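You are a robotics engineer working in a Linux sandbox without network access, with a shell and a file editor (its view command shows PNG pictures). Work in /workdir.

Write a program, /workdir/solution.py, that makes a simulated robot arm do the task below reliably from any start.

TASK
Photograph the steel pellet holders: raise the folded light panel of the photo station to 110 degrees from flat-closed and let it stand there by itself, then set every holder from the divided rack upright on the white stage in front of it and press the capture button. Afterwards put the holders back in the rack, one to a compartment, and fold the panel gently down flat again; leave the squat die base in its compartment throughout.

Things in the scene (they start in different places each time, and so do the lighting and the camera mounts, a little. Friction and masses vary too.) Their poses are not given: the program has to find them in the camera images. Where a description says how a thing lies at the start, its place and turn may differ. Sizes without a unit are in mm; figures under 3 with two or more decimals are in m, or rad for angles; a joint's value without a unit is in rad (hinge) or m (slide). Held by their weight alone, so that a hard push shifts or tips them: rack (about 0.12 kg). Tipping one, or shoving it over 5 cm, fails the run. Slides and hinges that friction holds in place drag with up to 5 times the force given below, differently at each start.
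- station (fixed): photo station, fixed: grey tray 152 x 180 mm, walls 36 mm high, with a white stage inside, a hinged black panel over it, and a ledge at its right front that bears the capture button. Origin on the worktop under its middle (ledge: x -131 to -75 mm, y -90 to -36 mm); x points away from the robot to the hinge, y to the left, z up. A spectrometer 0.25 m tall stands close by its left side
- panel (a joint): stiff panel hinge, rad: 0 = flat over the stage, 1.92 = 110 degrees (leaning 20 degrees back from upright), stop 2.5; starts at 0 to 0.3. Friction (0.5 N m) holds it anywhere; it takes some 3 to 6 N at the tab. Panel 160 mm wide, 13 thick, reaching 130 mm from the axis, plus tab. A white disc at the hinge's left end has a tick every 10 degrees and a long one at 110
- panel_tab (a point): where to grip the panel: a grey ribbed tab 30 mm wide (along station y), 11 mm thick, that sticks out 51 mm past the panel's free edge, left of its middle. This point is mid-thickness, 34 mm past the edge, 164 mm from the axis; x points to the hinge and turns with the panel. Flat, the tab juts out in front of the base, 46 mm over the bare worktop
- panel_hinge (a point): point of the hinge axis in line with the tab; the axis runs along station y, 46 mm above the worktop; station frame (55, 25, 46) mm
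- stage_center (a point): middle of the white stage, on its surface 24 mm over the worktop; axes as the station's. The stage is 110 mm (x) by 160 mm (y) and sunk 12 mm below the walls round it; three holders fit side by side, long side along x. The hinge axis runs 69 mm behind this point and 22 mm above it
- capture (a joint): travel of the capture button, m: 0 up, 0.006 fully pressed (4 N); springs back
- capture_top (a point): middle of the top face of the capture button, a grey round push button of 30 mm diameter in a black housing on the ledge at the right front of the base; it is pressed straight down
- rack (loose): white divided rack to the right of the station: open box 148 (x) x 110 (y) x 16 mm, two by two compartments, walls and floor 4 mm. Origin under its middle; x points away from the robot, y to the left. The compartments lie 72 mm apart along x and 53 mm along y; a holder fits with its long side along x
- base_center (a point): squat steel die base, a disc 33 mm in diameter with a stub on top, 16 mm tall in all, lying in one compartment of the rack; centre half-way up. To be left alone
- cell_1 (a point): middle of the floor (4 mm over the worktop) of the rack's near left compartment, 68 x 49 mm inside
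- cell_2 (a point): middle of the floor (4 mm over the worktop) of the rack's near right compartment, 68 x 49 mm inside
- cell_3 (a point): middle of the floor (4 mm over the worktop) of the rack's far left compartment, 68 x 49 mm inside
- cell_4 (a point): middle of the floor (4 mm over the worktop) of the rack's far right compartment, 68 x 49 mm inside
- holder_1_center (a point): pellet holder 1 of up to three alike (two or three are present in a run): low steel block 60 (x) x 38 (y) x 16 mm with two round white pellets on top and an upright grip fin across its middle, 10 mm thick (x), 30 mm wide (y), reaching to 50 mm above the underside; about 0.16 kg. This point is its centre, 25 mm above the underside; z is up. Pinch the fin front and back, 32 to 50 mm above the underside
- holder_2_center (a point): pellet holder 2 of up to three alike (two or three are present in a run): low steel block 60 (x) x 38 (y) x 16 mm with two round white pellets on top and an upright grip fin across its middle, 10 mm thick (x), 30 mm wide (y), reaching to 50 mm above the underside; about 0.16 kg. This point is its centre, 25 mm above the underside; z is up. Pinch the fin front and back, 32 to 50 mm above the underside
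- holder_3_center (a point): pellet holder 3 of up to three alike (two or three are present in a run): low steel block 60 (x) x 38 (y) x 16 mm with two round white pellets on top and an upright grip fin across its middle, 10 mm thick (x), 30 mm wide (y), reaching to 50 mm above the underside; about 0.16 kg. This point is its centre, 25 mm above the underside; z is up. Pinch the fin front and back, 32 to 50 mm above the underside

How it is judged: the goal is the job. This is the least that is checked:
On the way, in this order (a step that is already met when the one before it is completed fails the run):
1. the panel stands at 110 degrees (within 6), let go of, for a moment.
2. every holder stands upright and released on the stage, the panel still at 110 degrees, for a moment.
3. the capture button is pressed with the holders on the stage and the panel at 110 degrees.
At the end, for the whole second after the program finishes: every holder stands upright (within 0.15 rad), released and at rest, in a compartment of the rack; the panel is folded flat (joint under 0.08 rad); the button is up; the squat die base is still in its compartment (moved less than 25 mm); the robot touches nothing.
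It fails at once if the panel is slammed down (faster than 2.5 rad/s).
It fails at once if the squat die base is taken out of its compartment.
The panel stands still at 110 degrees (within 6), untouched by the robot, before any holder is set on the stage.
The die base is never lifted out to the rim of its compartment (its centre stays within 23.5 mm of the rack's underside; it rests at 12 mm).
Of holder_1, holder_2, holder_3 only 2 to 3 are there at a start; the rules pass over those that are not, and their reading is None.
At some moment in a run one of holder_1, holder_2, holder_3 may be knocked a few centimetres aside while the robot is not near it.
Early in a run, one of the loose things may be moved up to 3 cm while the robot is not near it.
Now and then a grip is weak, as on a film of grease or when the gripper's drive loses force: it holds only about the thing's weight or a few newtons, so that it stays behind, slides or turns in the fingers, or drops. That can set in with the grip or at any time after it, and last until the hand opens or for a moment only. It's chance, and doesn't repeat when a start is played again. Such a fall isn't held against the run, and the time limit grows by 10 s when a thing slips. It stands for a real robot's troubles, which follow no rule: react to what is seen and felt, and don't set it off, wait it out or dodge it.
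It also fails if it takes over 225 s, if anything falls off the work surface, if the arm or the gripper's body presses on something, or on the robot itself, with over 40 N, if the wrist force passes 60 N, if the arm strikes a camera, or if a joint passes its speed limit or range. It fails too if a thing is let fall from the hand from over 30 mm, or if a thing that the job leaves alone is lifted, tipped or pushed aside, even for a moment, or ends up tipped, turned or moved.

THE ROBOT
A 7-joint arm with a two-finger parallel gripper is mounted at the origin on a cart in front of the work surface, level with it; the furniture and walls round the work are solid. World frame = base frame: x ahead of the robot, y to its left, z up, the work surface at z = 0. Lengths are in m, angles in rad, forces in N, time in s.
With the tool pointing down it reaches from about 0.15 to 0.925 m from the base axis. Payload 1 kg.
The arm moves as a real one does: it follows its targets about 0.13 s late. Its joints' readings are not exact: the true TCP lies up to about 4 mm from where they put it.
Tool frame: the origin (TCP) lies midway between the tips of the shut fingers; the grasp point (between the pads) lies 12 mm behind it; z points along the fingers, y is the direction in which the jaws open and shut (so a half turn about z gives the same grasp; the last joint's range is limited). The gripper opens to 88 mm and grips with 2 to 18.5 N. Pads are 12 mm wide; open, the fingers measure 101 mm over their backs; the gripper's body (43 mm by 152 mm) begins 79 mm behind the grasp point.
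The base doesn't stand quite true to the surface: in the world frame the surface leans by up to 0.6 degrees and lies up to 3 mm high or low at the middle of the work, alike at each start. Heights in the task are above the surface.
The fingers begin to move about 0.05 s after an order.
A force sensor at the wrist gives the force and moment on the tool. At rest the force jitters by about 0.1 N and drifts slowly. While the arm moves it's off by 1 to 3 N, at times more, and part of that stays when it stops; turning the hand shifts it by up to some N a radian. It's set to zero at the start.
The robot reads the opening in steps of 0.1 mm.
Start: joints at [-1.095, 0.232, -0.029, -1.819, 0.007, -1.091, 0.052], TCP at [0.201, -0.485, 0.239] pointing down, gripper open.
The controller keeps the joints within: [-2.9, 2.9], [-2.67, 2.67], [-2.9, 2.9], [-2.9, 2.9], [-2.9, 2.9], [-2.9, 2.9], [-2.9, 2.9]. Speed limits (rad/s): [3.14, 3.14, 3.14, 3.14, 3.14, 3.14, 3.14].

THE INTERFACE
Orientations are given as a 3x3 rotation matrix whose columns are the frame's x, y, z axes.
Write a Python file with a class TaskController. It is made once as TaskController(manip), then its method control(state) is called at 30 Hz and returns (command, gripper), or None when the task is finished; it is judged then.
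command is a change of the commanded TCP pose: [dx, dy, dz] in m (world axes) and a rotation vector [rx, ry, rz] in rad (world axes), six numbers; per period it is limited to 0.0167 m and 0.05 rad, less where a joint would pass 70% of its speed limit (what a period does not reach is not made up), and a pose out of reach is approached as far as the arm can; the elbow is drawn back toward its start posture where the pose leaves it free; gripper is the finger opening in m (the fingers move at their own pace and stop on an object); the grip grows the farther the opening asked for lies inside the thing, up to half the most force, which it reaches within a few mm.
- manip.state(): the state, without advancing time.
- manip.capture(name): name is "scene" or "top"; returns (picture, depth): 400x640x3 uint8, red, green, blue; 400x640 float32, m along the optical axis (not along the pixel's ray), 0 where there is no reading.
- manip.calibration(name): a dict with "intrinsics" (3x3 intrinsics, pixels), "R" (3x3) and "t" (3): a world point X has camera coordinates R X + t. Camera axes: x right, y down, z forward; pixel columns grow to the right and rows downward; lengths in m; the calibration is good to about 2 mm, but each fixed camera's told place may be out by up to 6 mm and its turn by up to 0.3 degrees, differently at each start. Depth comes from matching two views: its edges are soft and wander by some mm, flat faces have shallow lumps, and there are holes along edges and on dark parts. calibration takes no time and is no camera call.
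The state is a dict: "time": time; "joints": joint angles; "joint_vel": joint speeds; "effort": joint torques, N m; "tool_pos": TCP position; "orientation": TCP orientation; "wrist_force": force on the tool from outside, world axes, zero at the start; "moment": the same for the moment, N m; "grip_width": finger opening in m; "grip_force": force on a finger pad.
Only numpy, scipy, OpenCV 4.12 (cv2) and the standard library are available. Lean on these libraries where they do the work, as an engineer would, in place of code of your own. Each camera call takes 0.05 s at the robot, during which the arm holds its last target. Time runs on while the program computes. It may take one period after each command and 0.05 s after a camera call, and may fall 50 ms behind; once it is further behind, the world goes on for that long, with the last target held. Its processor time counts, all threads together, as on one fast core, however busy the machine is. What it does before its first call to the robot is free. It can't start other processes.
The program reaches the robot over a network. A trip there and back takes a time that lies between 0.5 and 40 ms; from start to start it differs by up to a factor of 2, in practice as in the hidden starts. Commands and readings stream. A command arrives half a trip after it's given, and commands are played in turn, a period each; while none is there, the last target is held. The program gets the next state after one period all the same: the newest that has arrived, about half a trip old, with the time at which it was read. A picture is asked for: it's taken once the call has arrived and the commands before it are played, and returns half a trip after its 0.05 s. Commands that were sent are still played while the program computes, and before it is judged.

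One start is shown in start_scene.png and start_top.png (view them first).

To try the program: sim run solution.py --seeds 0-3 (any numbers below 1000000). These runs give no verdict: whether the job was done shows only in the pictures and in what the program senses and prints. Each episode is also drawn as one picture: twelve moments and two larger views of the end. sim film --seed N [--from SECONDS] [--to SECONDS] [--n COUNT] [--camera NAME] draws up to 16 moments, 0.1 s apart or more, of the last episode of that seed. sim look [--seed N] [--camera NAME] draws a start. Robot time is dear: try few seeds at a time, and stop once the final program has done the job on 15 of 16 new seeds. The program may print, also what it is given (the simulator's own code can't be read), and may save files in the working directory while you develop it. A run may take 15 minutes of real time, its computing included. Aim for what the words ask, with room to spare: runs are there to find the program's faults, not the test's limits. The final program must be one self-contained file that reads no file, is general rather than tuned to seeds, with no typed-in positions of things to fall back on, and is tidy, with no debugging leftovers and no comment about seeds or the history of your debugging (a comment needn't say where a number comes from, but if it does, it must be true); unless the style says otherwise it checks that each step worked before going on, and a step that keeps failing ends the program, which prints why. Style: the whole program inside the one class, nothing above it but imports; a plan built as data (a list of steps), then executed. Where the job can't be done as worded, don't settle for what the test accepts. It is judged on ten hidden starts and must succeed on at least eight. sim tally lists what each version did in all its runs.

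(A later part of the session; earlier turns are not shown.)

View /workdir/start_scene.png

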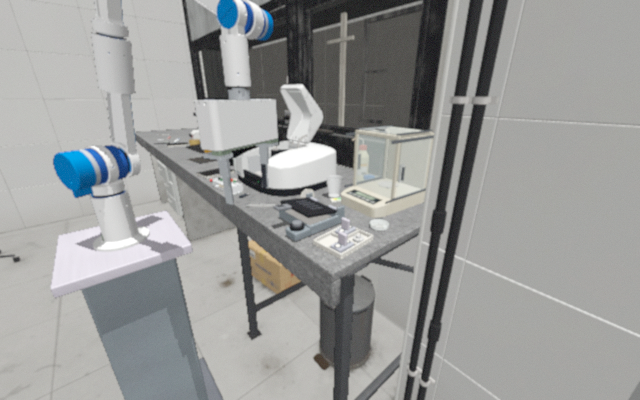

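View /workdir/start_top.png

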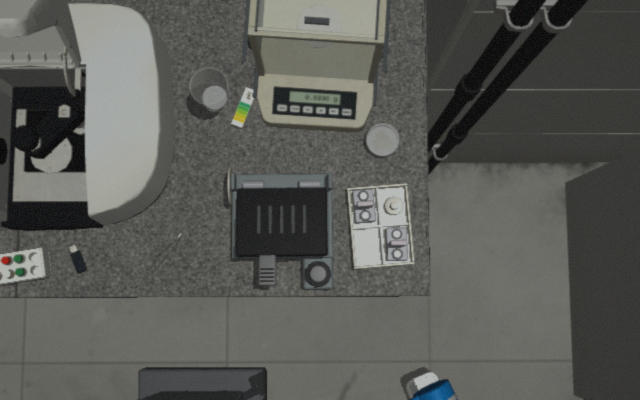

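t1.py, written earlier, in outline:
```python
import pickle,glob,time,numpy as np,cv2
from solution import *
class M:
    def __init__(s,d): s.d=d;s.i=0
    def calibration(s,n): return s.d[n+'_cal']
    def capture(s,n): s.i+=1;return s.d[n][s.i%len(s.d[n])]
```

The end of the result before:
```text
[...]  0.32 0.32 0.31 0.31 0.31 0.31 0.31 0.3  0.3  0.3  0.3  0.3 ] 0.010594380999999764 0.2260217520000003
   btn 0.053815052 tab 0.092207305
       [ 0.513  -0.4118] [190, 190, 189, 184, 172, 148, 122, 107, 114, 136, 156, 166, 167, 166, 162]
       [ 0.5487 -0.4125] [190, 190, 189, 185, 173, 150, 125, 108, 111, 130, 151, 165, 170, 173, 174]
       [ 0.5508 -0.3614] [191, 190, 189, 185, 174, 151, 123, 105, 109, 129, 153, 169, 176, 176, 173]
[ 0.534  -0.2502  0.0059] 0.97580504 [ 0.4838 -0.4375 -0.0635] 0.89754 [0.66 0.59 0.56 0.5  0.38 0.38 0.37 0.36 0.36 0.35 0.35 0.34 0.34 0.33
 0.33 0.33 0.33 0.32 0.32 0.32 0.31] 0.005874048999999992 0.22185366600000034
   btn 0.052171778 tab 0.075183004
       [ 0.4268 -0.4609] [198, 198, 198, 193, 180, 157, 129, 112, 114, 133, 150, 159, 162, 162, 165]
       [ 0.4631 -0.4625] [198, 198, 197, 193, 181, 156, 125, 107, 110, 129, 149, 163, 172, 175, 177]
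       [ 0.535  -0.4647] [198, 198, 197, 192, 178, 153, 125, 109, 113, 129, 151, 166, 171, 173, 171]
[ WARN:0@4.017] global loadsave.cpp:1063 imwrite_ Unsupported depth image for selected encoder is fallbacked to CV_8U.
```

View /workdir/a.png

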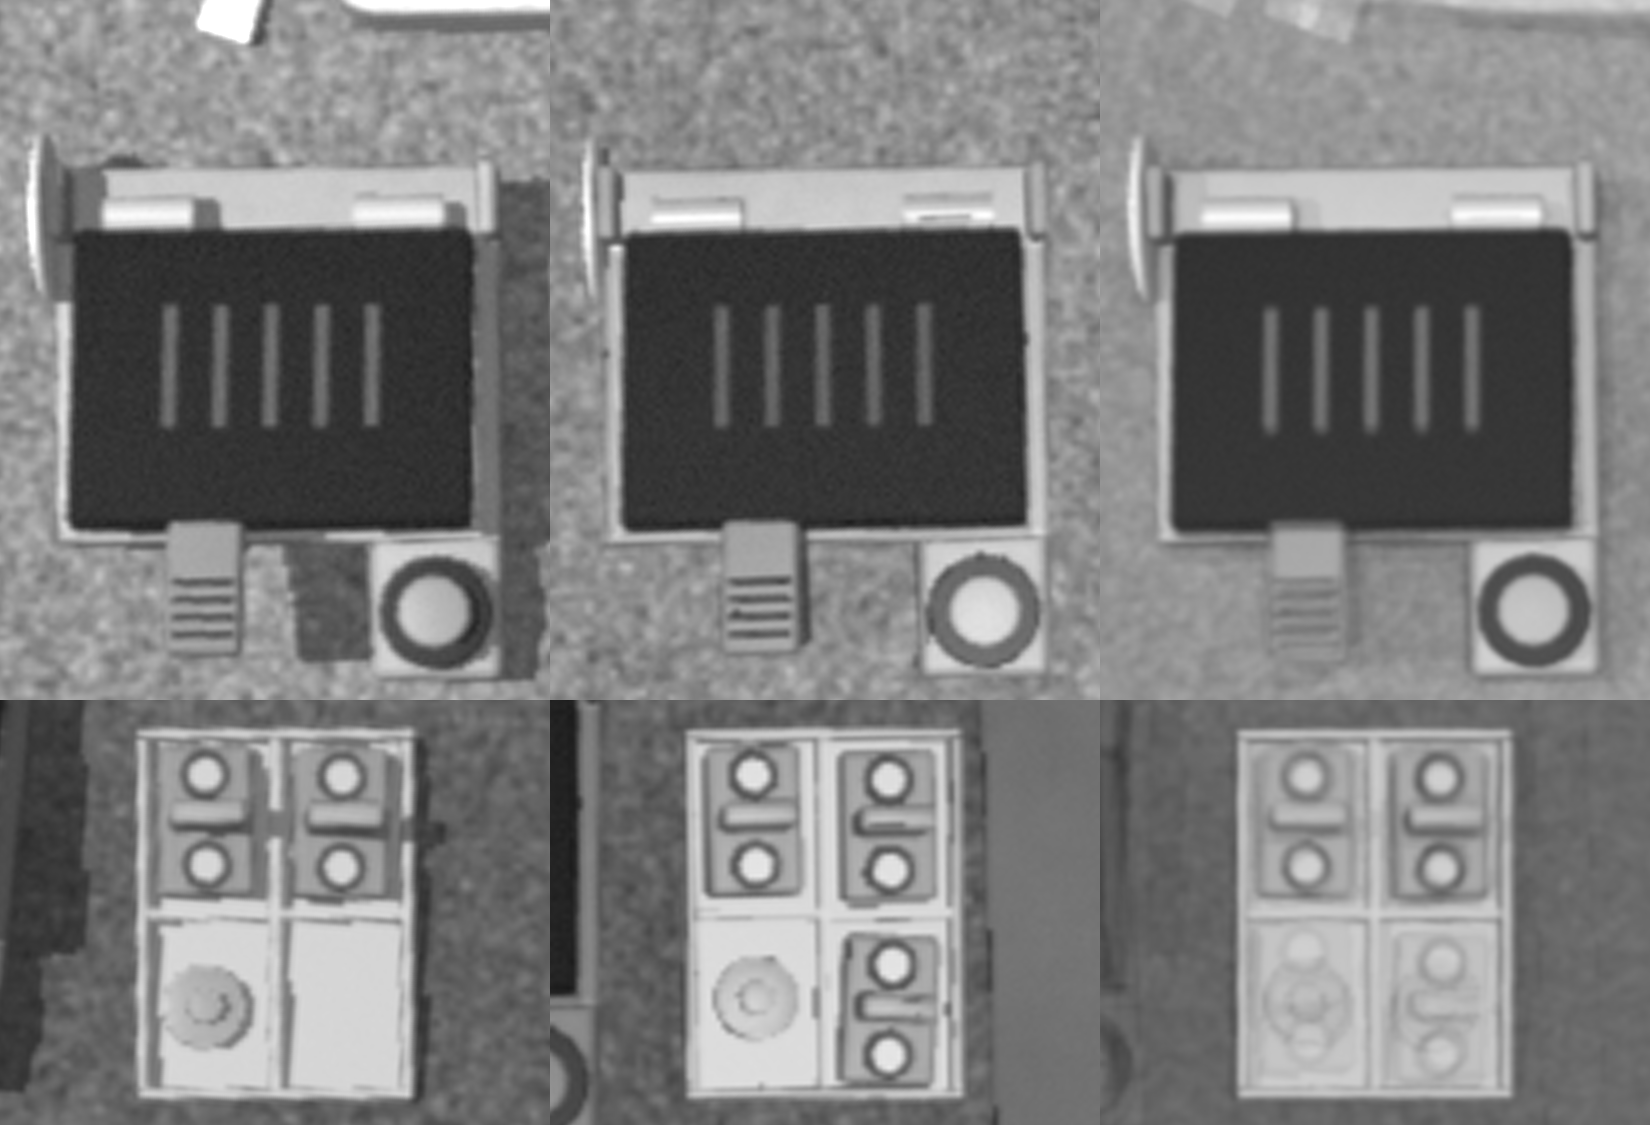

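```bash
cd /workdir; cat > mk.py <<'E'
import sys
src=open('solution.py').read().replace('class TaskController','class Base')
open('dev.py','w').write(src+'\n'+open('devhead.py').read()+(open(sys.argv[1]).read() if len(sys.argv)>1 else ''))
E
cat > devhead.py <<'E'
import pickle, builtins
class TaskController(Base):
    def __init__(s,m):
        s.L=dict(states=[],snaps=[],top_cal=m.calibration('top'),scene_cal=m.calibration('scene'))
        s.tag='%04d'%(int(abs(m.calibration('top')['t'][0])*1e7)%10000)
        print('tag',s.tag)
        super().__init__(m)
    def _snap(s,*a,**k):
        r=super()._snap(*a,**k)
        s.L['snaps'].append(dict(gray=s.gray,depth=s.depth,state=s.state))
        return r
    def control(s,st):
        try: r=super().control(st)
        except Exception:
            import traceback;print(traceback.format_exc());r=None
        s.L['states'].append(dict(st,cmd=getattr(s,'position',None),cmdR=getattr(s,'orientation',None),grip=s.grip))
        if r is None or st['time']>220:
            s.L['vars']={k:v for k,v in vars(s).items() if k in('station','rack','offset')}
            pickle.dump(s.L,open(f'/workdir/data/r{s.tag}.pkl','wb'));return None
        return r
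E
cat > e1.py <<'E'
    def rep(s,n):
        st=s.state;print(n,'t%.1f'%st['time'],'err',((st['tool_pos']-s.position)*1e3).round(1),Rotation.from_matrix(st['orientation']@s.orientation.T).as_rotvec().round(3),'q',st['joints'].round(2),'F',st['wrist_force'].round(1),st['grip_width'],st['grip_force'])
    def _run(s):
        s.position,s.orientation=s.state['tool_pos'],s.state['orientation'];home=s.position,s.orientation
        s._snap();st,_=s._locate(s._station_outline(.15),np.arange(-.3,.31,.04));s.station=st
        W=lambda p:s._to_world(st,p)
        R=s._tool(st[2],np.radians(45));s.grip=.03
        yield from s._move(W([-.05,0,.2]),s._tool(st[2]));yield from s._wait(.4);s.rep('above')
        yield from s._move(W([0,0,.13]),R);yield from s._wait(.5);s.rep('show');s._snap()
        s.grip=0;yield from s._wait(.7);s.rep('shut');s._snap()
        yield from s._move(W([-.155,.025,.13]));yield from s._wait(.3);s.rep('front')
        yield from s._move(W([-.145,.025,.04]),speed=.1);yield from s._wait(.3);s.rep('low')
        if np.linalg.norm(s.state['tool_pos']-s.position)>.005: return
        yield from s._move(W([-.14,.025,.018]),speed=.1)
        yield from s._move(W(s._panel_point(-.12,.167,.025,-.008)),speed=.05);yield from s._wait(.3);s.rep('hook')
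        for i,a in enumerate(np.arange(-.12,1.92,.012)):
            yield from s._send(W(s._panel_point(a,.167,.025,-.008)),R)
            if i%12==0:s.rep('%.2f'%a)
            if np.linalg.norm(s.state['wrist_force'])>40:return
        yield from s._wait(.5);s.rep('end')
        yield from s._move(s.position-.06*R[:,2]);yield from s._wait(.3);s.rep('off')
        yield from s._move(W([-.25,-.15,.22]),s._tool(st[2]-np.pi/2));yield from s._wait(.5);s.rep('park');s._snap()
        s.L['scene']=s.manip.capture('scene')
        s.grip=.03
        yield from s._move(W([-.03,0,.12]));yield from s._wait(.5);s.rep('over stage');s._snap()
        s.grip=0
        yield from s._move(W([-.03,0,.04]));yield from s._wait(.5);s.rep('near stage');f0=s.state['wrist_force'][2]
        while s.state['wrist_force'][2]-f0<3 and s.position[2]>.01:
            yield from s._send(s.position-[0,0,.0003],s.orientation)
        s.rep('touch');yield from s._wait(.5);s.rep('touched')
        yield from s._move(W([-.03,0,.12]))
E
python3 mk.py e1.py; sim run dev.py --seeds 0; ls pics data
```

```text
seed 0: stopped at 22.58 s: the arm or the gripper's body pressed on something with over 40 N (arm upper2 on ftir_c16) (22.58 s, 0.25 s of it while the program computed)
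  peaks (forces smoothed over 0.04 s; joint_speed as a share of its limit): {'wrist_N': 9.35, 'joint_speed': 0.69}
  printed:
    tag 7096
    above t3.3 err [ 0.1 -0.6  0.4] [-0.    -0.001  0.   ] q [-0.51  0.27  0.21 -1.86 -0.06 -1.01 -0.25] F [-7.4 -3.  -0.2] 0.029988 0.0
    show t5.1 err [-1.9 -1.6  3.3] [ 0.005  0.043 -0.002] q [-1.42  0.32  1.13 -2.31  1.01  0.03 -1.41] F [-5.6 -3.1 -4.2] 0.029988 0.0
    shut t6.0 err [-1.5  0.9  3.8] [0.003 0.043 0.003] q [-1.41  0.31  1.13 -2.32  0.8   0.04 -1.18] F [-5.3 -2.9 -3.9] 0.000476 0.0
    front t7.5 err [-2.   0.   3.1] [0.003 0.045 0.001] q [-2.44  0.25  2.32 -2.67  0.72  0.13 -0.89] F [-5.2 -3.  -4.2] 0.000476 0.0
    low t9.2 err [-1.9  0.9  3.5] [0.005 0.043 0.003] q [-1.66  0.51  1.38 -2.71  0.47  0.44 -0.97] F [-5.4 -3.2 -3.9] 0.000476 0.0
    hook t10.8 err [-1.9  0.4  3.6] [0.003 0.043 0.002] q [-1.39  0.54  1.07 -2.64  0.27  0.48 -0.8 ] F [-5.7 -2.9 -4. ] 0.000476 0.0
    -0.12 t10.8 err [-1.9  0.4  3.6] [0.003 0.043 0.002] q [-1.38  0.54  1.06 -2.64  0.26  0.48 -0.79] F [-5.6 -3.2 -4. ] 0.000476 0.0
    0.02 t11.2 err [-0.6 -0.5 -4.6] [0.002 0.043 0.001] q [-1.38  0.46  1.05 -2.64  0.18  0.44 -0.68] F [-5.9 -2.7 -5. ] 0.000476 0.06772307983055725
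    0.17 t11.6 err [-5.4  0.6 -6.8] [ 0.006  0.05  -0.   ] q [-1.42  0.37  1.1  -2.65  0.1   0.37 -0.53] F [ -6.3  -3.1 -11.2] 0.000476 2.5313364912653924
    0.31 t12.0 err [-7.5  1.  -7.1] [0.006 0.051 0.   ] q [-1.49  0.28  1.18 -2.65 -0.01  0.31 -0.37] F [ -5.6  -3.7 -10.9] 0.000476 2.559681077073037
    0.46 t12.4 err [-10.1   1.5  -7.7] [0.006 0.054 0.001] q [-1.6   0.19  1.31 -2.65 -0.14  0.26 -0.18] F [ -6.5  -2.6 -11.4] 0.000476 2.6187448993732687
    0.60 t12.8 err [-11.5   1.7  -7.6] [0.005 0.055 0.001] q [-1.75  0.12  1.48 -2.64 -0.32  0.23  0.06] F [ -6.9  -2.2 -11.2] 0.000476 2.727844657122205
    0.74 t13.2 err [-12.6   1.8  -7.3] [0.003 0.055 0.002] q [-1.91  0.04  1.64 -2.62 -0.61  0.23  0.39] F [ -6.1  -1.7 -11.8] 0.000476 2.859003846479027
    0.89 t13.6 err [-13.8   1.8  -7.1] [0.002 0.056 0.002] q [-1.84 -0.02  1.51 -2.59 -0.95  0.26  0.72] F [ -6.1  -2.2 -12.9] 0.000476 3.1376939747133292
    1.03 t14.0 err [-15.    2.   -6.3] [0.001 0.056 0.001] q [-1.7  -0.01  1.34 -2.54 -1.17  0.25  0.92] F [-9.3 -2.3 -9.8] 0.000476 3.3065445417212302
    1.18 t14.4 err [-15.2   2.2  -4.9] [0.002 0.054 0.002] q [-1.59  0.01  1.22 -2.49 -1.35  0.22  1.08] F [-11.1  -2.1  -7.1] 0.000476 3.291120796712903
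    1.32 t14.8 err [-15.    2.5  -3.3] [0.002 0.053 0.003] q [-1.51  0.05  1.15 -2.43 -1.52  0.18  1.24] F [-11.5  -1.   -5.5] 0.000476 3.2018643808260094
    1.46 t15.2 err [-15.    2.9  -1.8] [0.003 0.052 0.004] q [-1.41  0.1   1.06 -2.37 -1.72  0.15  1.42] F [-11.4  -0.7  -6.3] 0.000476 3.092887805940663
    1.61 t15.6 err [-15.    3.2  -0.4] [0.004 0.051 0.005] q [-1.21  0.15  0.85 -2.3  -1.9   0.15  1.58] F [-11.4  -1.8  -6.2] 0.000476 2.9826303366644424
    1.75 t16.0 err [-14.9   3.7   0.9] [0.005 0.051 0.006] q [-0.98  0.19  0.61 -2.23 -1.98  0.16  1.65] F [-11.3  -0.6  -6. ] 0.000476 2.875996865534489
    1.90 t16.4 err [-14.6   4.2   2.3] [0.006 0.051 0.006] q [-0.78  0.24  0.42 -2.16 -1.97  0.17  1.65] F [-12.4  -0.9  -5.7] 0.000476 2.7738407989090774
    end t16.9 err [-6.2  4.1  0.2] [0.006 0.05  0.007] q [-0.62  0.27  0.24 -2.12 -1.89  0.2   1.59] F [-11.6  -0.1  -5.8] 0.000476 2.574262860134695
    off t17.8 err [-2.2  0.8  4.2] [0.003 0.042 0.002] q [-0.43  0.17 -0.03 -2.12 -2.04  0.33  1.74] F [-5.6 -3.  -4. ] 0.000476 0.0
    park t21.1 err [-1.7  0.6  3.8] [ 0.043 -0.005  0.001] q [ 0.03  0.94 -1.62 -1.92 -2.19  1.45  2.89] F [ 3.1 -0.8  0.4] 0.000476 0.0
seed 0 drawn, picture: /workdir/pics/film_7_0.png
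1 run
data:
p0_6414932.pkl
p0_6415140.pkl
p0_6415141.pkl
p0_6415270.pkl
p0_6421914.pkl
p0_6421966.pkl

pics:
film_7_0.png
```

View /workdir/pics/film_7_0.png

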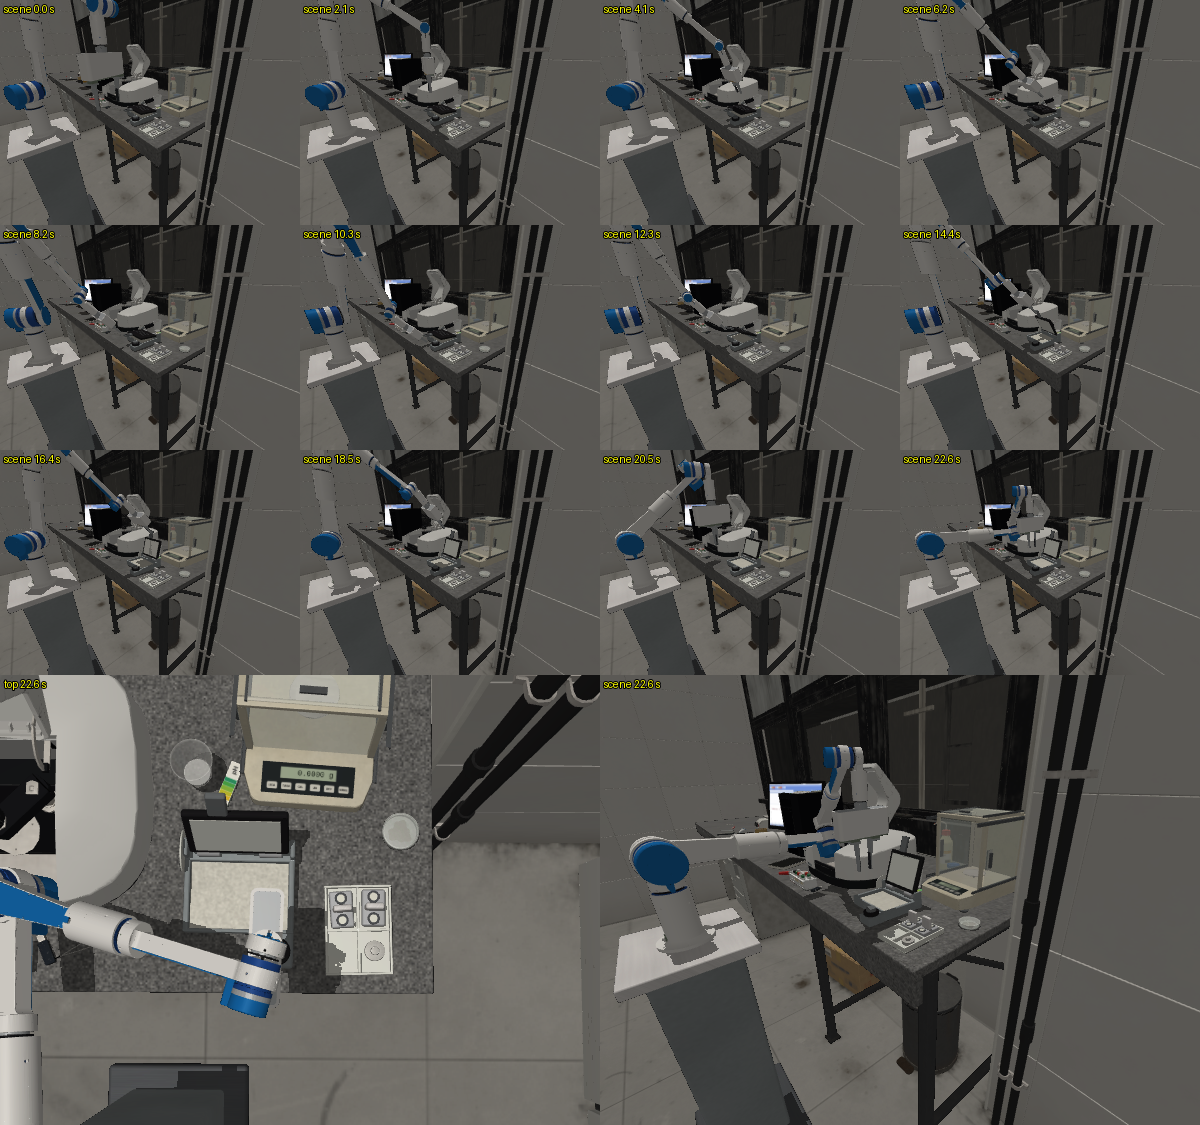

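```bash
cd /workdir; python3 - <<'E'
s=open('devhead.py').read()
s=s.replace("        return r\n    def control","        s.save()\n        return r\n    def save(s):\n        pickle.dump(s.L['snaps'][-1],open(f'/workdir/data/s{s.tag}_{len(s.L[\"snaps\"]):02d}.pkl','wb'))\n    def control")
s=s.replace("state=s.state))","state=s.state,top_cal=s.L['top_cal'],vars={k:v for k,v in vars(s).items() if k in('station','rack','offset')}))")
open('devhead.py','w').write(s)
E
cat > e1.py <<'E'
    def rep(s,n):
        st=s.state;print(n,'t%.1f'%st['time'],'err',((st['tool_pos']-s.position)*1e3).round(1),Rotation.from_matrix(st['orientation']@s.orientation.T).as_rotvec().round(3),'q',st['joints'].round(2),'F',st['wrist_force'].round(1),st['grip_width'],round(st['grip_force'],1))
    def touch(s,n,d,mx,f=3):
        f0=s.state['wrist_force'];d=np.array(d,float);p0=s.position
        while -(s.state['wrist_force']-f0)@d<f and np.linalg.norm(s.position-p0)<mx:
            yield from s._send(s.position+d*.0005,s.orientation)
        yield from s._wait(.4);s.rep(n);print('    local',(s._to_local(s.station,s.state['tool_pos'])*1e3).round(1),(s.state['wrist_force']-f0).round(1))
        yield from s._move(p0);yield from s._wait(.3)
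    def _run(s):
        s.position,s.orientation=s.state['tool_pos'],s.state['orientation'];home=s.position,s.orientation
        s._snap();st,_=s._locate(s._station_outline(.15),np.arange(-.3,.31,.04));s.station=st
        W=lambda p:s._to_world(st,p)
        R=s._tool(st[2]-np.pi/2,-np.radians(45));s.grip=.03
        yield from s._move(W([-.02,0.02,.13]),R);yield from s._wait(.5);s.rep('show');s._snap()
        s.grip=0;yield from s._wait(.7);s.rep('shut');s._snap()
        yield from s._move(W([-.125,-.02,.12]));yield from s._wait(.3);s.rep('front')
        yield from s._move(W([-.125,-.015,.04]),speed=.1);yield from s._wait(.3);s.rep('low')
        if np.linalg.norm(s.state['tool_pos']-s.position)>.005: return
        yield from s._move(W(s._panel_point(-.06,.16,.022,-.013)),speed=.05);yield from s._wait(.3);s.rep('hook')
        for i,a in enumerate(np.arange(-.06,1.2,.012)):
            yield from s._send(W(s._panel_point(a,.157,.022,-.013)),R)
            if i%12==0:s.rep('%.2f'%a)
            if np.linalg.norm(s.state['wrist_force'])>40:return
        yield from s._wait(.5);s.rep('end')
        yield from s._move(s.position+[-.06,0,0]);yield from s._wait(.3);s.rep('off');s._snap()
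        yield from s._move(W(s._panel_point(1.,.16,.025,-.04)),s._tool(st[2]));yield from s._wait(.3);s.rep('vert')
        yield from s._move(W(s._panel_point(1.,.165,.025,-.012)))
        for i,a in enumerate(np.arange(1.,1.92,.012)):
            yield from s._send(W(s._panel_point(a,.165,.025,-.012)),s.orientation)
            if i%12==0:s.rep('%.2f'%a)
        yield from s._wait(.5);s.rep('end');print(s._to_local(st,s.state['tool_pos']))
        yield from s._move(s.position+[-.06,0,0])
        yield from s._move(W([-.25,-.15,.16]),s._tool(st[2]-np.pi/2));yield from s._wait(.5);s.rep('park');s._snap()
        s.L['scene']=s.manip.capture('scene')
        yield from s._move(W([-.03,0,.12]));yield from s._wait(.5);s.rep('over stage')
        yield from s._move(W([-.03,0,.04]));yield from s._wait(.5);s.rep('near stage')
        yield from s.touch('floor',[0,0,-1],.03)
        z=.03
        for n,p,d in (('left',[-.03,.058,z],[0,1,0]),('right',[-.03,-.058,z],[0,-1,0]),('front',[-.047,0,z],[-1,0,0])):
            yield from s._move(W(p));yield from s._wait(.4)
            yield from s.touch(n,s._turn(st[2])@d,.03)
        yield from s._move(W([-.03,0,.12]))
        yield from s._move(W([-.103,-.063,.075]));yield from s._wait(.4)
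        yield from s.touch('button',[0,0,-1],.04,7)
        yield from s._move(W([-.25,-.15,.16]))
E
python3 mk.py e1.py; sim run dev.py --seeds 0; ls pics data
```

```text
seed 0: ran (48.15 s, 0.18 s of it while the program computed)
  peaks (forces smoothed over 0.04 s; joint_speed as a share of its limit): {'wrist_N': 19.04, 'joint_speed': 0.17}
  printed:
    tag 7096
    show t3.6 err [ 0.6 -0.2  0.6] [-0.001 -0.001  0.001] q [-0.78  0.63  0.25 -1.66  0.53 -1.34  0.81] F [ 2.4 -2.4  4.3] 0.029988 0.0
    shut t4.5 err [ 0.2 -0.5  0.2] [-0.001  0.     0.   ] q [-0.79  0.63  0.26 -1.66  0.53 -1.34  0.81] F [ 2.7 -2.3  4.3] 0.000476 0.0
    front t5.8 err [ 0.4 -0.7  0.4] [-0.001 -0.    -0.   ] q [-0.92  0.57  0.21 -1.81  0.49 -1.35  0.65] F [ 3.  -2.5  4.5] 0.000476 0.0
    low t7.3 err [ 0.4 -0.2  0.5] [-0.001 -0.     0.001] q [-0.92  0.69  0.22 -1.84  0.48 -1.21  0.59] F [ 3.  -2.2  4.7] 0.000476 0.0
    hook t9.0 err [ 0.1 -0.5  0.4] [-0.001  0.     0.   ] q [-0.87  0.7   0.25 -1.86  0.51 -1.14  0.62] F [ 2.7 -2.6  4.8] 0.000476 0.0
    -0.06 t9.0 err [-2.8 -0.4  0.2] [-0.001  0.     0.   ] q [-0.87  0.7   0.25 -1.86  0.51 -1.14  0.62] F [ 2.8 -2.5  4.8] 0.000476 0.0
    0.08 t9.4 err [ 0.1 -0.2 -8.6] [-0.002  0.001  0.   ] q [-0.87  0.68  0.25 -1.86  0.51 -1.16  0.63] F [ 2.6 -2.7 -1.6] 0.000476 2.4
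    0.23 t9.8 err [ 0.2 -1.3 -7.8] [-0.003 -0.002 -0.001] q [-0.87  0.64  0.25 -1.85  0.51 -1.2   0.65] F [ 7.2 -5.1 -5.3] 0.000476 3.8
    0.37 t10.2 err [-1.7 -2.1 -7.7] [-0.004 -0.001 -0.002] q [-0.87  0.61  0.25 -1.84  0.51 -1.23  0.68] F [ 5.6 -5.8 -5.4] 0.000476 4.1
    0.52 t10.6 err [-4.  -2.5 -7.7] [-0.004  0.001 -0.003] q [-0.86  0.58  0.25 -1.82  0.52 -1.27  0.7 ] F [ 6.2 -7.3 -5.9] 0.000476 4.1
    0.66 t11.0 err [-5.5 -2.4 -7.2] [-0.003  0.002 -0.003] q [-0.85  0.56  0.25 -1.79  0.52 -1.31  0.73] F [ 5.2 -7.8 -6.2] 0.000476 4.4
    0.80 t11.4 err [-7.2 -2.  -6.8] [-0.002  0.004 -0.002] q [-0.84  0.55  0.26 -1.76  0.52 -1.34  0.77] F [ 3.4 -8.5 -7.3] 0.000476 4.3
    0.95 t11.8 err [-8.2 -1.5 -5.9] [-0.001  0.004 -0.001] q [-0.83  0.55  0.26 -1.72  0.53 -1.37  0.8 ] F [ 1.4 -8.  -5.6] 0.000476 4.2
    1.09 t12.2 err [-8.5 -0.7 -3.5] [-0.002  0.003  0.   ] q [-0.82  0.55  0.27 -1.67  0.53 -1.4   0.84] F [ 0.2 -7.1 -4.2] 0.000476 3.9
    end t13.0 err [-1.9 -0.   1. ] [-0.     0.003  0.002] q [-0.8   0.56  0.28 -1.62  0.53 -1.43  0.87] F [-0.9 -6.  -3.3] 0.000476 3.5
    off t13.8 err [ 0.7 -0.4  0.9] [-0.001 -0.001  0.   ] q [-0.85  0.49  0.25 -1.74  0.53 -1.42  0.79] F [ 2.9 -2.4  4.7] 0.000476 0.0
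    vert t17.2 err [-0.6 -0.4  0.4] [-0.001 -0.001  0.   ] q [-0.49  0.27  0.22 -1.96 -0.07 -0.91 -0.2 ] F [-7.3 -3.1 -0.1] 0.000476 0.0
    1.00 t17.6 err [-3.2 -0.5 -3. ] [-0.001 -0.003  0.001] q [-0.45  0.29  0.19 -1.9  -0.06 -0.95 -0.2 ] F [-6.6 -2.  -0.5] 0.000476 0.0
    1.14 t18.0 err [-7.  -0.3 -3.8] [-0.    -0.001  0.   ] q [-0.42  0.3   0.16 -1.85 -0.06 -0.99 -0.2 ] F [-7.8 -3.   0.2] 0.000476 0.0
    1.29 t18.4 err [-12.2   0.   -5.3] [ 0.002  0.009 -0.002] q [-0.4   0.33  0.15 -1.79 -0.05 -1.03 -0.2 ] F [-14.2  -1.2  -0.9] 0.000476 3.0
    1.43 t18.8 err [-12.7   0.5  -5.3] [ 0.003  0.011 -0.001] q [-0.38  0.36  0.13 -1.73 -0.05 -1.07 -0.19] F [-13.3  -0.9  -4.3] 0.000476 2.5
    1.58 t19.2 err [-13.1   1.   -4.8] [ 0.004  0.012 -0.001] q [-0.36  0.39  0.12 -1.67 -0.05 -1.09 -0.18] F [-13.9  -1.3  -4.2] 0.000476 2.6
    1.72 t19.6 err [-13.8   1.4  -4. ] [ 0.005  0.014 -0.001] q [-0.34  0.43  0.12 -1.61 -0.05 -1.12 -0.17] F [-14.   -0.4  -4. ] 0.000476 3.0
    1.86 t20.0 err [-13.8   1.9  -3.2] [ 0.006  0.015 -0.   ] q [-0.32  0.47  0.11 -1.55 -0.05 -1.14 -0.17] F [-14.9  -1.   -3.7] 0.000476 2.9
    end t20.7 err [-5.   1.4 -4.2] [ 0.004  0.014 -0.001] q [-0.31  0.5   0.1  -1.51 -0.05 -1.15 -0.16] F [-14.2  -0.8  -3. ] 0.000476 2.7
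    [0.09383113 0.02621183 0.20126571]
    park t24.4 err [ 0.2 -0.5  0.4] [-0.001  0.    -0.   ] q [-0.58  0.25 -0.26 -2.02  0.08 -0.88  0.72] F [ 3.  -1.  -0.1] 0.000476 0.0
    over stage t26.8 err [0.3 0.1 0.2] [-0.001  0.     0.001] q [-0.29  0.42 -0.05 -1.86  0.02 -0.86  1.25] F [ 2.8 -1.4 -0.2] 0.000476 0.0
    near stage t27.9 err [ 0.2 -0.5  0.2] [-0.001  0.     0.   ] q [-0.31  0.54 -0.03 -1.91  0.02 -0.7   1.25] F [ 2.7 -1.2  0.1] 0.000476 0.0
    floor t29.6 err [ 0.2 -0.5  2.8] [-0.001  0.    -0.   ] q [-0.31  0.56 -0.02 -1.92  0.02 -0.66  1.26] F [-2.1  2.1 15.8] 0.000476 7.9
        local [-29.8  -0.5  23.3] [-4.8  3.3 15.7]
    left t33.1 err [-0.  -4.2  0.5] [-0.004 -0.001 -0.004] q [-0.18  0.52 -0.02 -1.97  0.01 -0.65  1.4 ] F [ 4.1 -7.  -3.2] 0.000476 2.9
        local [-29.9  75.8  30.5] [ 1.2 -5.8 -3.3]
    right t36.5 err [0.3 3.2 0.3] [0.003 0.002 0.003] q [-0.45  0.59 -0.   -1.84  0.   -0.72  1.15] F [1.  5.  5.8] 0.000476 2.9
        local [-29.8 -73.3  30.3] [-2.   5.8  5.5]
    front t39.9 err [ 4.  -0.5  1. ] [-0.003 -0.007  0.002] q [-0.33  0.51 -0.02 -2.    0.02 -0.63  1.24] F [ 9.3 -2.3 -4.7] 0.000476 2.9
        local [-64.   -0.4  31. ] [ 6.3 -1.2 -5.1]
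    button t44.9 err [ 0.2 -0.6  2.8] [-0.001 -0.    -0.   ] q [-0.46  0.48 -0.03 -2.    0.02 -0.66  1.09] F [-1.9  3.7 17.9] 0.000476 8.9
        local [-102.7  -63.6   45.3] [-5.   4.8 17.8]
seed 0 drawn, picture: /workdir/pics/film_8_0.png
1 run
data:
p0_6414932.pkl
p0_6415140.pkl
p0_6415141.pkl
p0_6415270.pkl
p0_6421914.pkl
p0_6421966.pkl
r7096.pkl
s7096_01.pkl
s7096_02.pkl
s7096_03.pkl
s7096_04.pkl
s7096_05.pkl

pics:
film_7_0.png
film_8_0.png
```

```bash
cd /workdir; cat > t2.py <<'E'
from t1 import *
def load(f):
    s=pickle.load(open(f,'rb'));c=TaskController(M(s));c.gray=s['gray'];c.depth=s['depth'];c.cloud=c.eye+c.rays*c.depth[...,None];c.state=s['state']
    for k,v in s['vars'].items(): setattr(c,k,v)
    return c
if __name__=='__main__':
  ims=[]
  for i in (2,3):
    c=load(f'data/s7096_0{i}.pkl');p=c.state['tool_pos'];R=c.state['orientation']
    X,Y=np.meshgrid(np.arange(-.05,.05,.0002),np.arange(-.09,.03,.0002),indexing='ij')
    P=p+X[...,None]*R[:,1]+Y[...,None]*R[:,2]+.006*R[:,0]*np.sign(R[2,0])
    im=cv2.remap(c.gray,c._pixels(P).astype(np.float32),None,cv2.INTER_CUBIC)
    im[250,::4]=255;im[::4,450]=255
    ims.append(im)
  c=load('data/s7096_05.pkl')
  a=view(c,c.station,.024,hx=.18,hy=.12);b=view(c,c.station,.2,hx=.18,hy=.12)
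  cv2.imwrite('a.png',np.clip(np.vstack([np.hstack(ims),np.hstack([a,b])[:,:1200]]),0,255).astype(np.uint8))
E
python3 t2.py
```

View /workdir/a.png

View /workdir/pics/film_8_0.png

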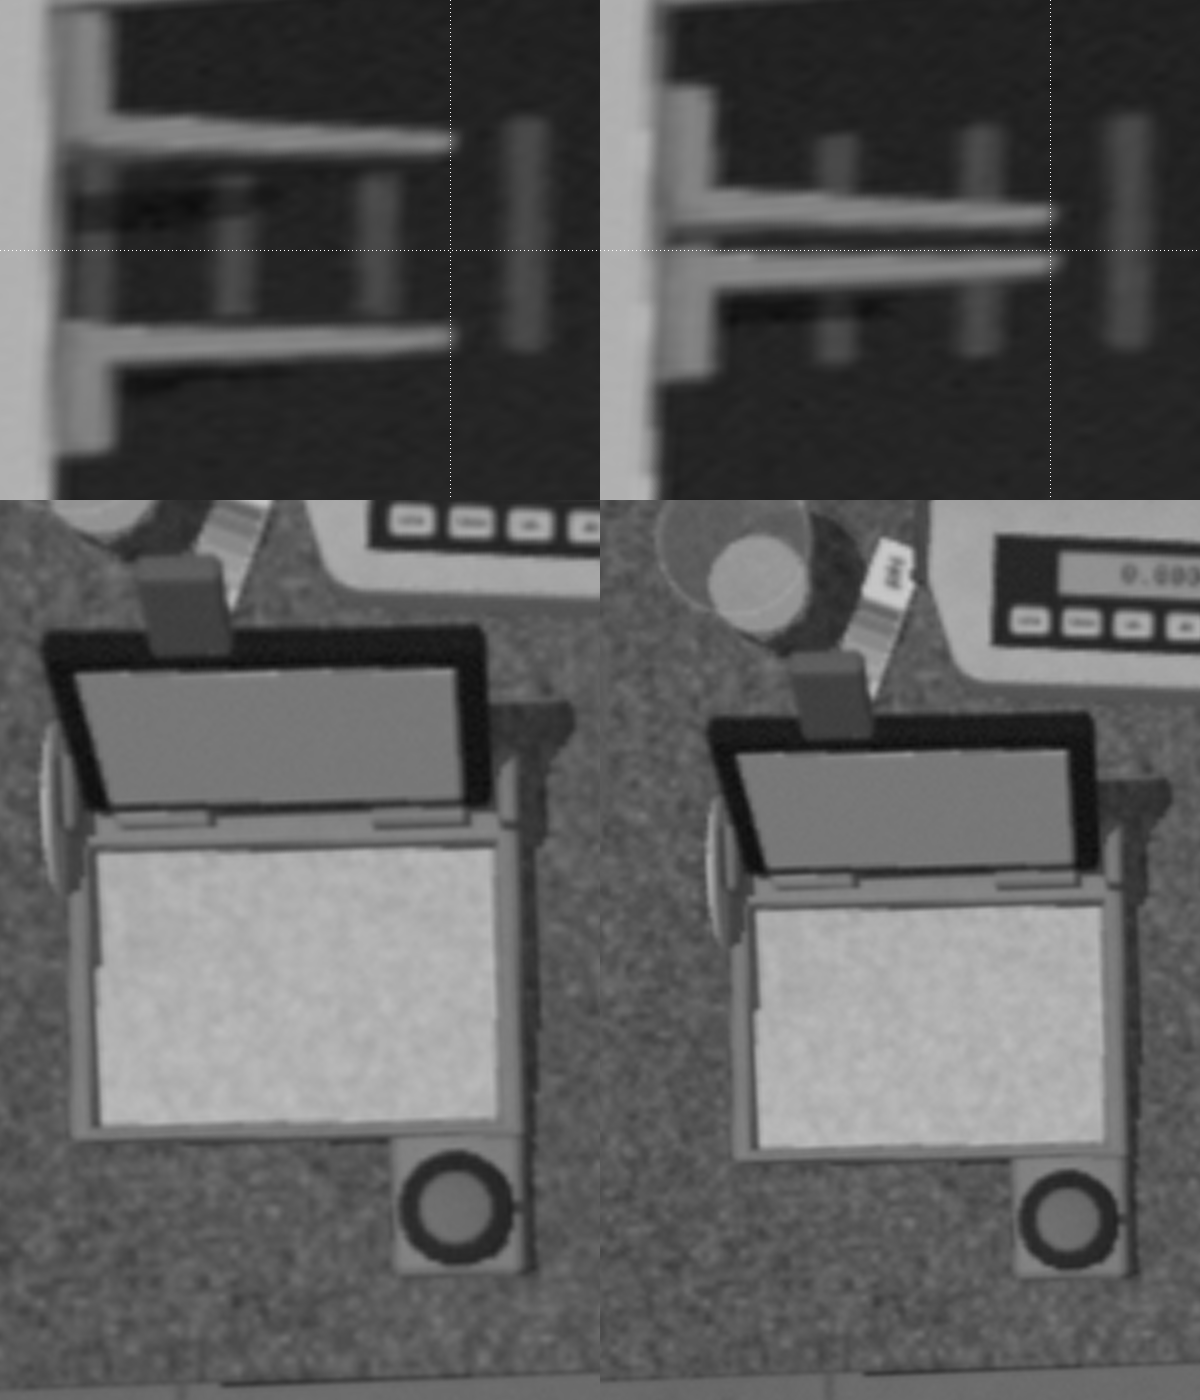

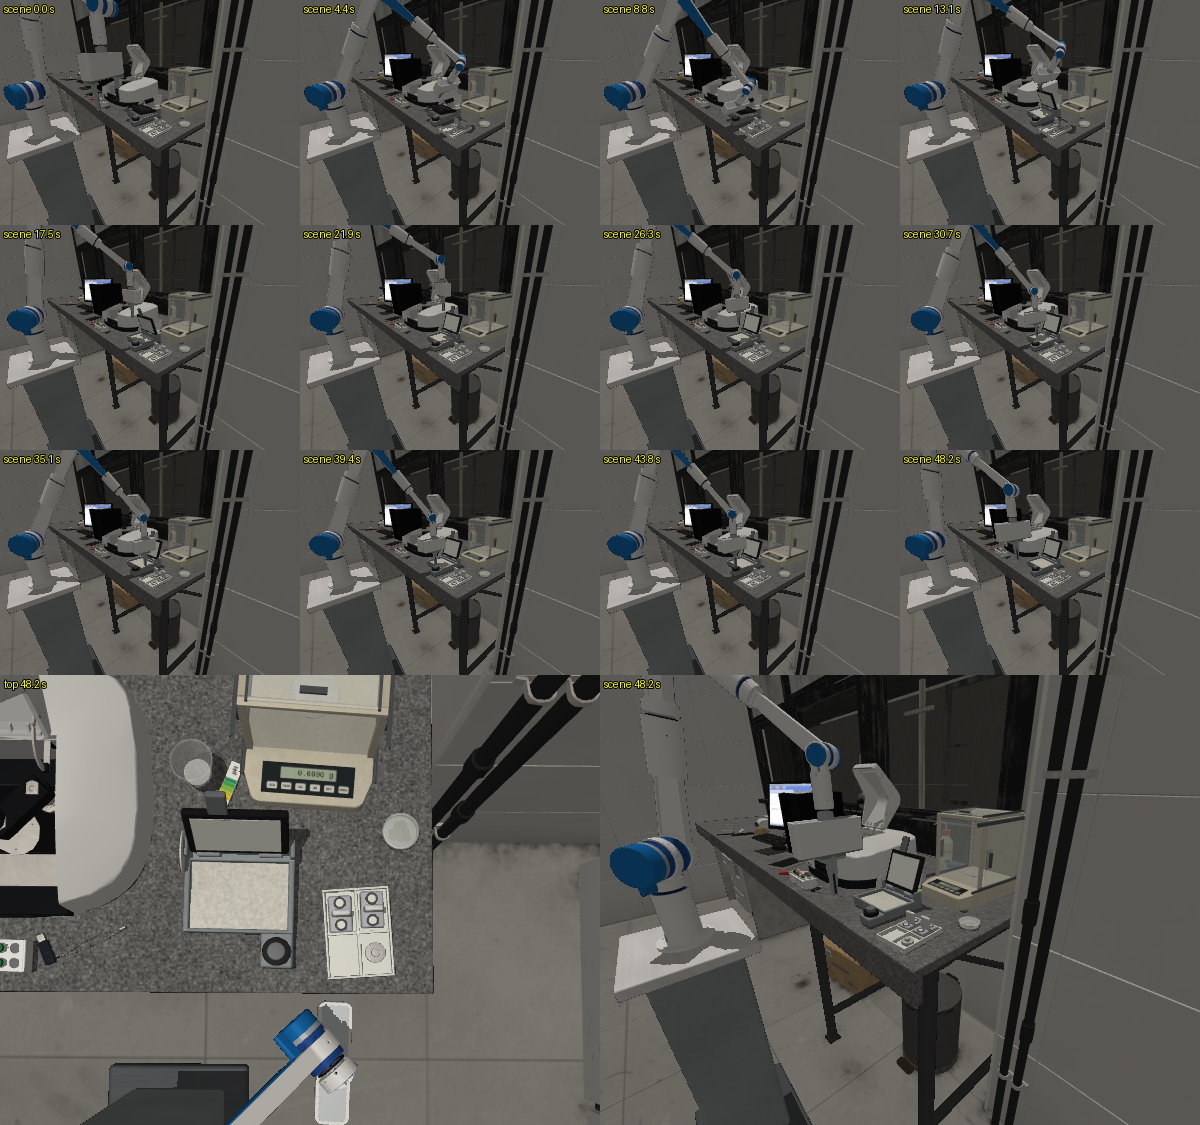

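```bash
cd /workdir; cat > t3.py <<'E'
from t2 import *
def level(c,st):
    loc=c._to_local(st,c.cloud);near=loc[(np.hypot(loc[...,0],loc[...,1]+.08)<.25)&(abs(loc[...,2])<.03)]
    b=np.median(near[:,2]);A=np.c_[near[:,:2],np.ones(len(near))];co=np.array([0,0,b])
    for tol in(.006,.005,.005):
        k=abs(A@co-near[:,2])<tol;co=np.linalg.lstsq(A[k],near[k,2],rcond=None)[0]
    bias=loc[...,:2]@co[:2]+co[2]
    c.cloud=c.cloud-c.rays*(bias/c.rays[...,2])[...,None];return co
def ang(c,st):
    p=c._to_local(st,c.cloud).reshape(-1,3)-c.HINGE*[1,0,1];r=np.hypot(p[:,0],p[:,2])
    k=(abs(p[:,1])<.065)&(r>.08)&(r<.12)&(p[:,2]>-.002);a=np.arctan2(p[k,2],-p[k,0]);m=np.median(a)
    return m,k.sum(),np.percentile(a,[10,90]).round(2)
for f in sorted(glob.glob('data/p0*')):
    c=TaskController(M(pickle.load(open(f,'rb'))));c._snap()
    yaws=np.arange(-.3,.31,.04)
    st,s1=c._locate(c._station_outline(.15),yaws);co=level(c,st);a=ang(c,st);st2=c._refine(c._station_outline(a[0]-.065),st)
    rk,s2=c._locate(c._box([0,0,.012],.074,.055),yaws)
    pel=np.hstack([c._circle([0,0,.024],.0065,-1),c._circle([0,0,.024],.010,1)])
    sc=c._search(pel,[0])[0];pk=(sc==ndimage.maximum_filter(sc,7))&(sc>.4)
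    print(co.round(4),a,st.round(4),st2.round(4),np.sort(sc[pk])[::-1].round(2))
    loc=c._to_local(rk,c.cloud)
    for cx in(-.036,.036):
      for cy in(.0265,-.0265):
        d=abs(loc[...,:2]-[cx,cy]);z=loc[...,2]
        print('    ',(1e3*np.array([np.percentile(z[(d[...,0]<.008)&(d[...,1]<.012)],80),np.median(z[(abs(d[...,0]-.02)<.006)&(d[...,1]<.01)])])).round(),end='')
    print()
for i in (1,4,5):
    c=load(f'data/s7096_0{i}.pkl');st=load('data/s7096_05.pkl').station;print(st,level(c,st),ang(c,st))
st=c._refine(np.hstack([c._box([-.014,0,.03],.055,.08),c._circle(c.BUTTON,.015,-1),c._circle(c.BUTTON-[0,0,.005],.023,1)]),st);print(st)
for a in np.radians(np.arange(104,114,.5)):
    o=c._line(c._panel_point(a,.13,-.07,.0065),c._panel_point(a,.13,0,.0065),[1,0,0]);l,d=c._contrast(o,st);print(round(np.degrees(a),1),(l-d).mean().round(1),end='; ')
L=pickle.load(open('data/r7096.pkl','rb'))
for s in L['states']:
    if 8.8<s['time']<9.9: print(round(s['time'],2),(c._to_local(st,s['tool_pos'])*1e3).round(1),s['wrist_force'].round(1),s['moment'].round(2),round(s['grip_force'],1))
E
python3 t3.py
```

```text
[-0.0009  0.0017  0.0034] (np.float64(0.26946699763038573), np.int64(2133), array([0.24, 3.06])) [ 0.5542 -0.1921 -0.0696] [ 0.5538 -0.1924 -0.0692] [0.83 0.83 0.67 0.67 0.44 0.42 0.42 0.41 0.41 0.41 0.4  0.4 ]
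     [17.  4.]     [6. 3.]     [49. 20.]     [49. 20.]
[-0.0048 -0.0035 -0.0019] (np.float64(0.3119290123404222), np.int64(2404), array([0.28, 3.1 ])) [ 0.5216 -0.2902 -0.0524] [ 0.521  -0.2902 -0.0494] [0.89 0.88 0.85 0.82 0.8  0.75 0.46 0.42 0.41 0.41 0.4 ]
     [19.  6.]     [49. 20.]     [48. 21.]     [51. 22.]
[-0.0054  0.0034  0.0004] (np.float64(0.14158995510645847), np.int64(1961), array([0.12, 3.06])) [ 0.5217 -0.1885 -0.0588] [ 0.522  -0.1882 -0.059 ] [0.78 0.73 0.73 0.65 0.58 0.58 0.47 0.45 0.44 0.41 0.41 0.4  0.4 ]
     [50. 21.]     [16.  4.]     [50. 21.]     [49. 20.]
[-0.0026  0.0002 -0.0007] (np.float64(0.18509405605626997), np.int64(2393), array([0.16, 3.08])) [ 0.5477 -0.2118 -0.0338] [ 0.5478 -0.2118 -0.0344] [0.89 0.86 0.83 0.78 0.45 0.42 0.42 0.41 0.4  0.4 ]
     [5. 4.]     [19.  6.]     [49. 20.]     [49. 21.]
[-0.006  -0.0015 -0.0029] (np.float64(0.30027630007984457), np.int64(1847), array([0.28, 3.08])) [ 0.5254 -0.1937 -0.1007] [ 0.5251 -0.1942 -0.1013] [0.89 0.82 0.81 0.77 0.46 0.46 0.46 0.44 0.41 0.41 0.4  0.4  0.4  0.4 ]
     [17.  4.]     [5. 3.]     [49. 19.]     [47. 20.]
[-0.0049 -0.0004 -0.0121] (np.float64(0.2199306425963503), np.int64(2785), array([0.18, 3.08])) [ 0.534  -0.2502  0.0059] [ 0.534  -0.2502  0.0059] [0.88 0.84 0.78 0.73 0.47 0.44 0.43 0.42 0.41 0.41 0.41 0.4  0.4 ]
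     [16.  4.]     [48. 19.]     [6. 4.]     [48. 20.]
[ 0.54765642 -0.21182425 -0.03366757] [-0.00213016  0.00020285 -0.00064143] (np.float64(0.18739343098962513), np.int64(2376), array([0.16, 3.08]))
[ 0.54765642 -0.21182425 -0.03366757] [-0.0026519   0.00153112 -0.00056577] (np.float64(3.0325726980137433), np.int64(1256), array([1.12, 3.1 ]))
[ 0.54765642 -0.21182425 -0.03366757] [-0.00417026  0.00065514 -0.00063875] (np.float64(1.8551911215323749), np.int64(1754), array([1.81, 3.09]))
[ 0.54631541 -0.21095206 -0.02434491]
104.0 3.3; 104.5 1.8; 105.0 0.4; 105.5 -0.0; 106.0 0.0; 106.5 1.5; 107.0 7.9; 107.5 21.5; 108.0 36.0; 108.5 41.4; 109.0 30.2; 109.5 12.2; 110.0 -0.1; 110.5 -3.2; 111.0 -3.2; 111.5 -1.8; 112.0 -0.5; 112.5 0.7; 113.0 2.4; 113.5 6.0; 8.82 [-102.3   21.5   23.9] [ 2.7 -2.4  4.3] [-0.17 -0.12 -0.09] 0.0
8.85 [-102.3   21.6   23.8] [ 2.8 -2.4  4.4] [-0.18 -0.12 -0.09] 0.0
8.88 [-102.2   21.6   23.8] [ 2.8 -2.5  4.5] [-0.18 -0.12 -0.09] 0.0
8.92 [-102.2   21.6   23.8] [ 2.7 -2.5  4.6] [-0.2  -0.11 -0.1 ] 0.0
8.95 [-102.2   21.6   23.8] [ 2.6 -2.5  4.7] [-0.19 -0.11 -0.08] 0.0
8.98 [-102.2   21.6   23.8] [ 2.7 -2.6  4.8] [-0.18 -0.13 -0.07] 0.0
9.02 [-102.2   21.6   23.8] [ 2.8 -2.5  4.8] [-0.18 -0.11 -0.06] 0.0
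9.05 [-102.2   21.6   23.8] [ 2.7 -2.7  4.6] [-0.17 -0.11 -0.09] 0.0
9.08 [-102.1   21.8   23.8] [ 2.2 -2.8  4.8] [-0.19 -0.11 -0.08] 0.0
9.12 [-101.8   22.    23.8] [ 2.6 -2.9  4.5] [-0.21 -0.11 -0.1 ] 0.0
9.15 [-101.6   22.4   24.3] [ 3.1 -2.5  4.6] [-0.2  -0.12 -0.08] 0.0
9.18 [-101.4   22.6   25. ] [ 2.9 -2.7  4.5] [-0.21 -0.12 -0.09] 0.0
9.22 [-101.2   22.7   26.3] [ 2.6 -3.2  4. ] [-0.19 -0.11 -0.11] 0.0
9.25 [-101.2   22.6   28. ] [ 2.9 -2.5  4.6] [-0.19 -0.11 -0.07] 0.0
9.28 [-101.1   22.6   29.8] [ 3.  -2.6  4.5] [-0.19 -0.12 -0.08] 0.0
9.32 [-101.    22.5   31.9] [ 3.  -2.6  4.1] [-0.19 -0.11 -0.1 ] 0.0
9.35 [-100.9   22.4   34. ] [ 3.3 -2.5  4.4] [-0.2  -0.12 -0.08] 0.0
9.38 [-100.9   22.4   36.1] [ 2.9 -2.6  4.8] [-0.19 -0.11 -0.09] 0.0
9.42 [-100.9   21.9   37.6] [ 2.6 -2.7 -1.6] [-1.01 -0.03 -0.06] 2.4
9.45 [-100.8   21.4   38.9] [ 3.  -3.3 -3.6] [-1.29 -0.05 -0.1 ] 3.2
9.48 [-100.8   21.5   40.7] [ 4.2 -3.9 -3.7] [-1.37 -0.21 -0.29] 3.4
9.52 [-100.6   21.5   42.5] [ 4.5 -3.9 -4.6] [-1.4  -0.26 -0.34] 3.5
9.55 [-100.4   21.5   44.6] [ 5.6 -3.9 -4.6] [-1.38 -0.3  -0.4 ] 3.4
9.58 [-100.2   21.5   46.7] [ 6.  -3.7 -4.2] [-1.38 -0.35 -0.45] 3.3
9.62 [-100.1   21.4   48.8] [ 6.5 -4.2 -3.8] [-1.45 -0.34 -0.43] 3.5
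9.65 [-99.9  21.3  50.9] [ 6.5 -5.1 -4.2] [-1.48 -0.36 -0.46] 3.5
9.68 [-99.7  21.2  53. ] [ 6.6 -4.7 -4.1] [-1.49 -0.38 -0.48] 3.6
9.72 [-99.6  21.1  55. ] [ 5.5 -4.9 -5.1] [-1.54 -0.4  -0.51] 3.6
9.75 [-99.4  21.   57. ] [ 6.3 -5.2 -4.7] [-1.56 -0.42 -0.54] 3.7
9.78 [-99.3  20.9  59. ] [ 6.4 -4.9 -4.8] [-1.61 -0.43 -0.56] 3.7
9.82 [-99.   20.9  61. ] [ 7.2 -5.1 -5.3] [-1.63 -0.47 -0.59] 3.8
9.85 [-98.9  20.7  62.9] [ 6.8 -5.3 -4.3] [-1.64 -0.46 -0.58] 3.8
9.88 [-98.8  20.7  64.9] [ 6.6 -5.7 -5.2] [-1.67 -0.48 -0.59] 3.9
```

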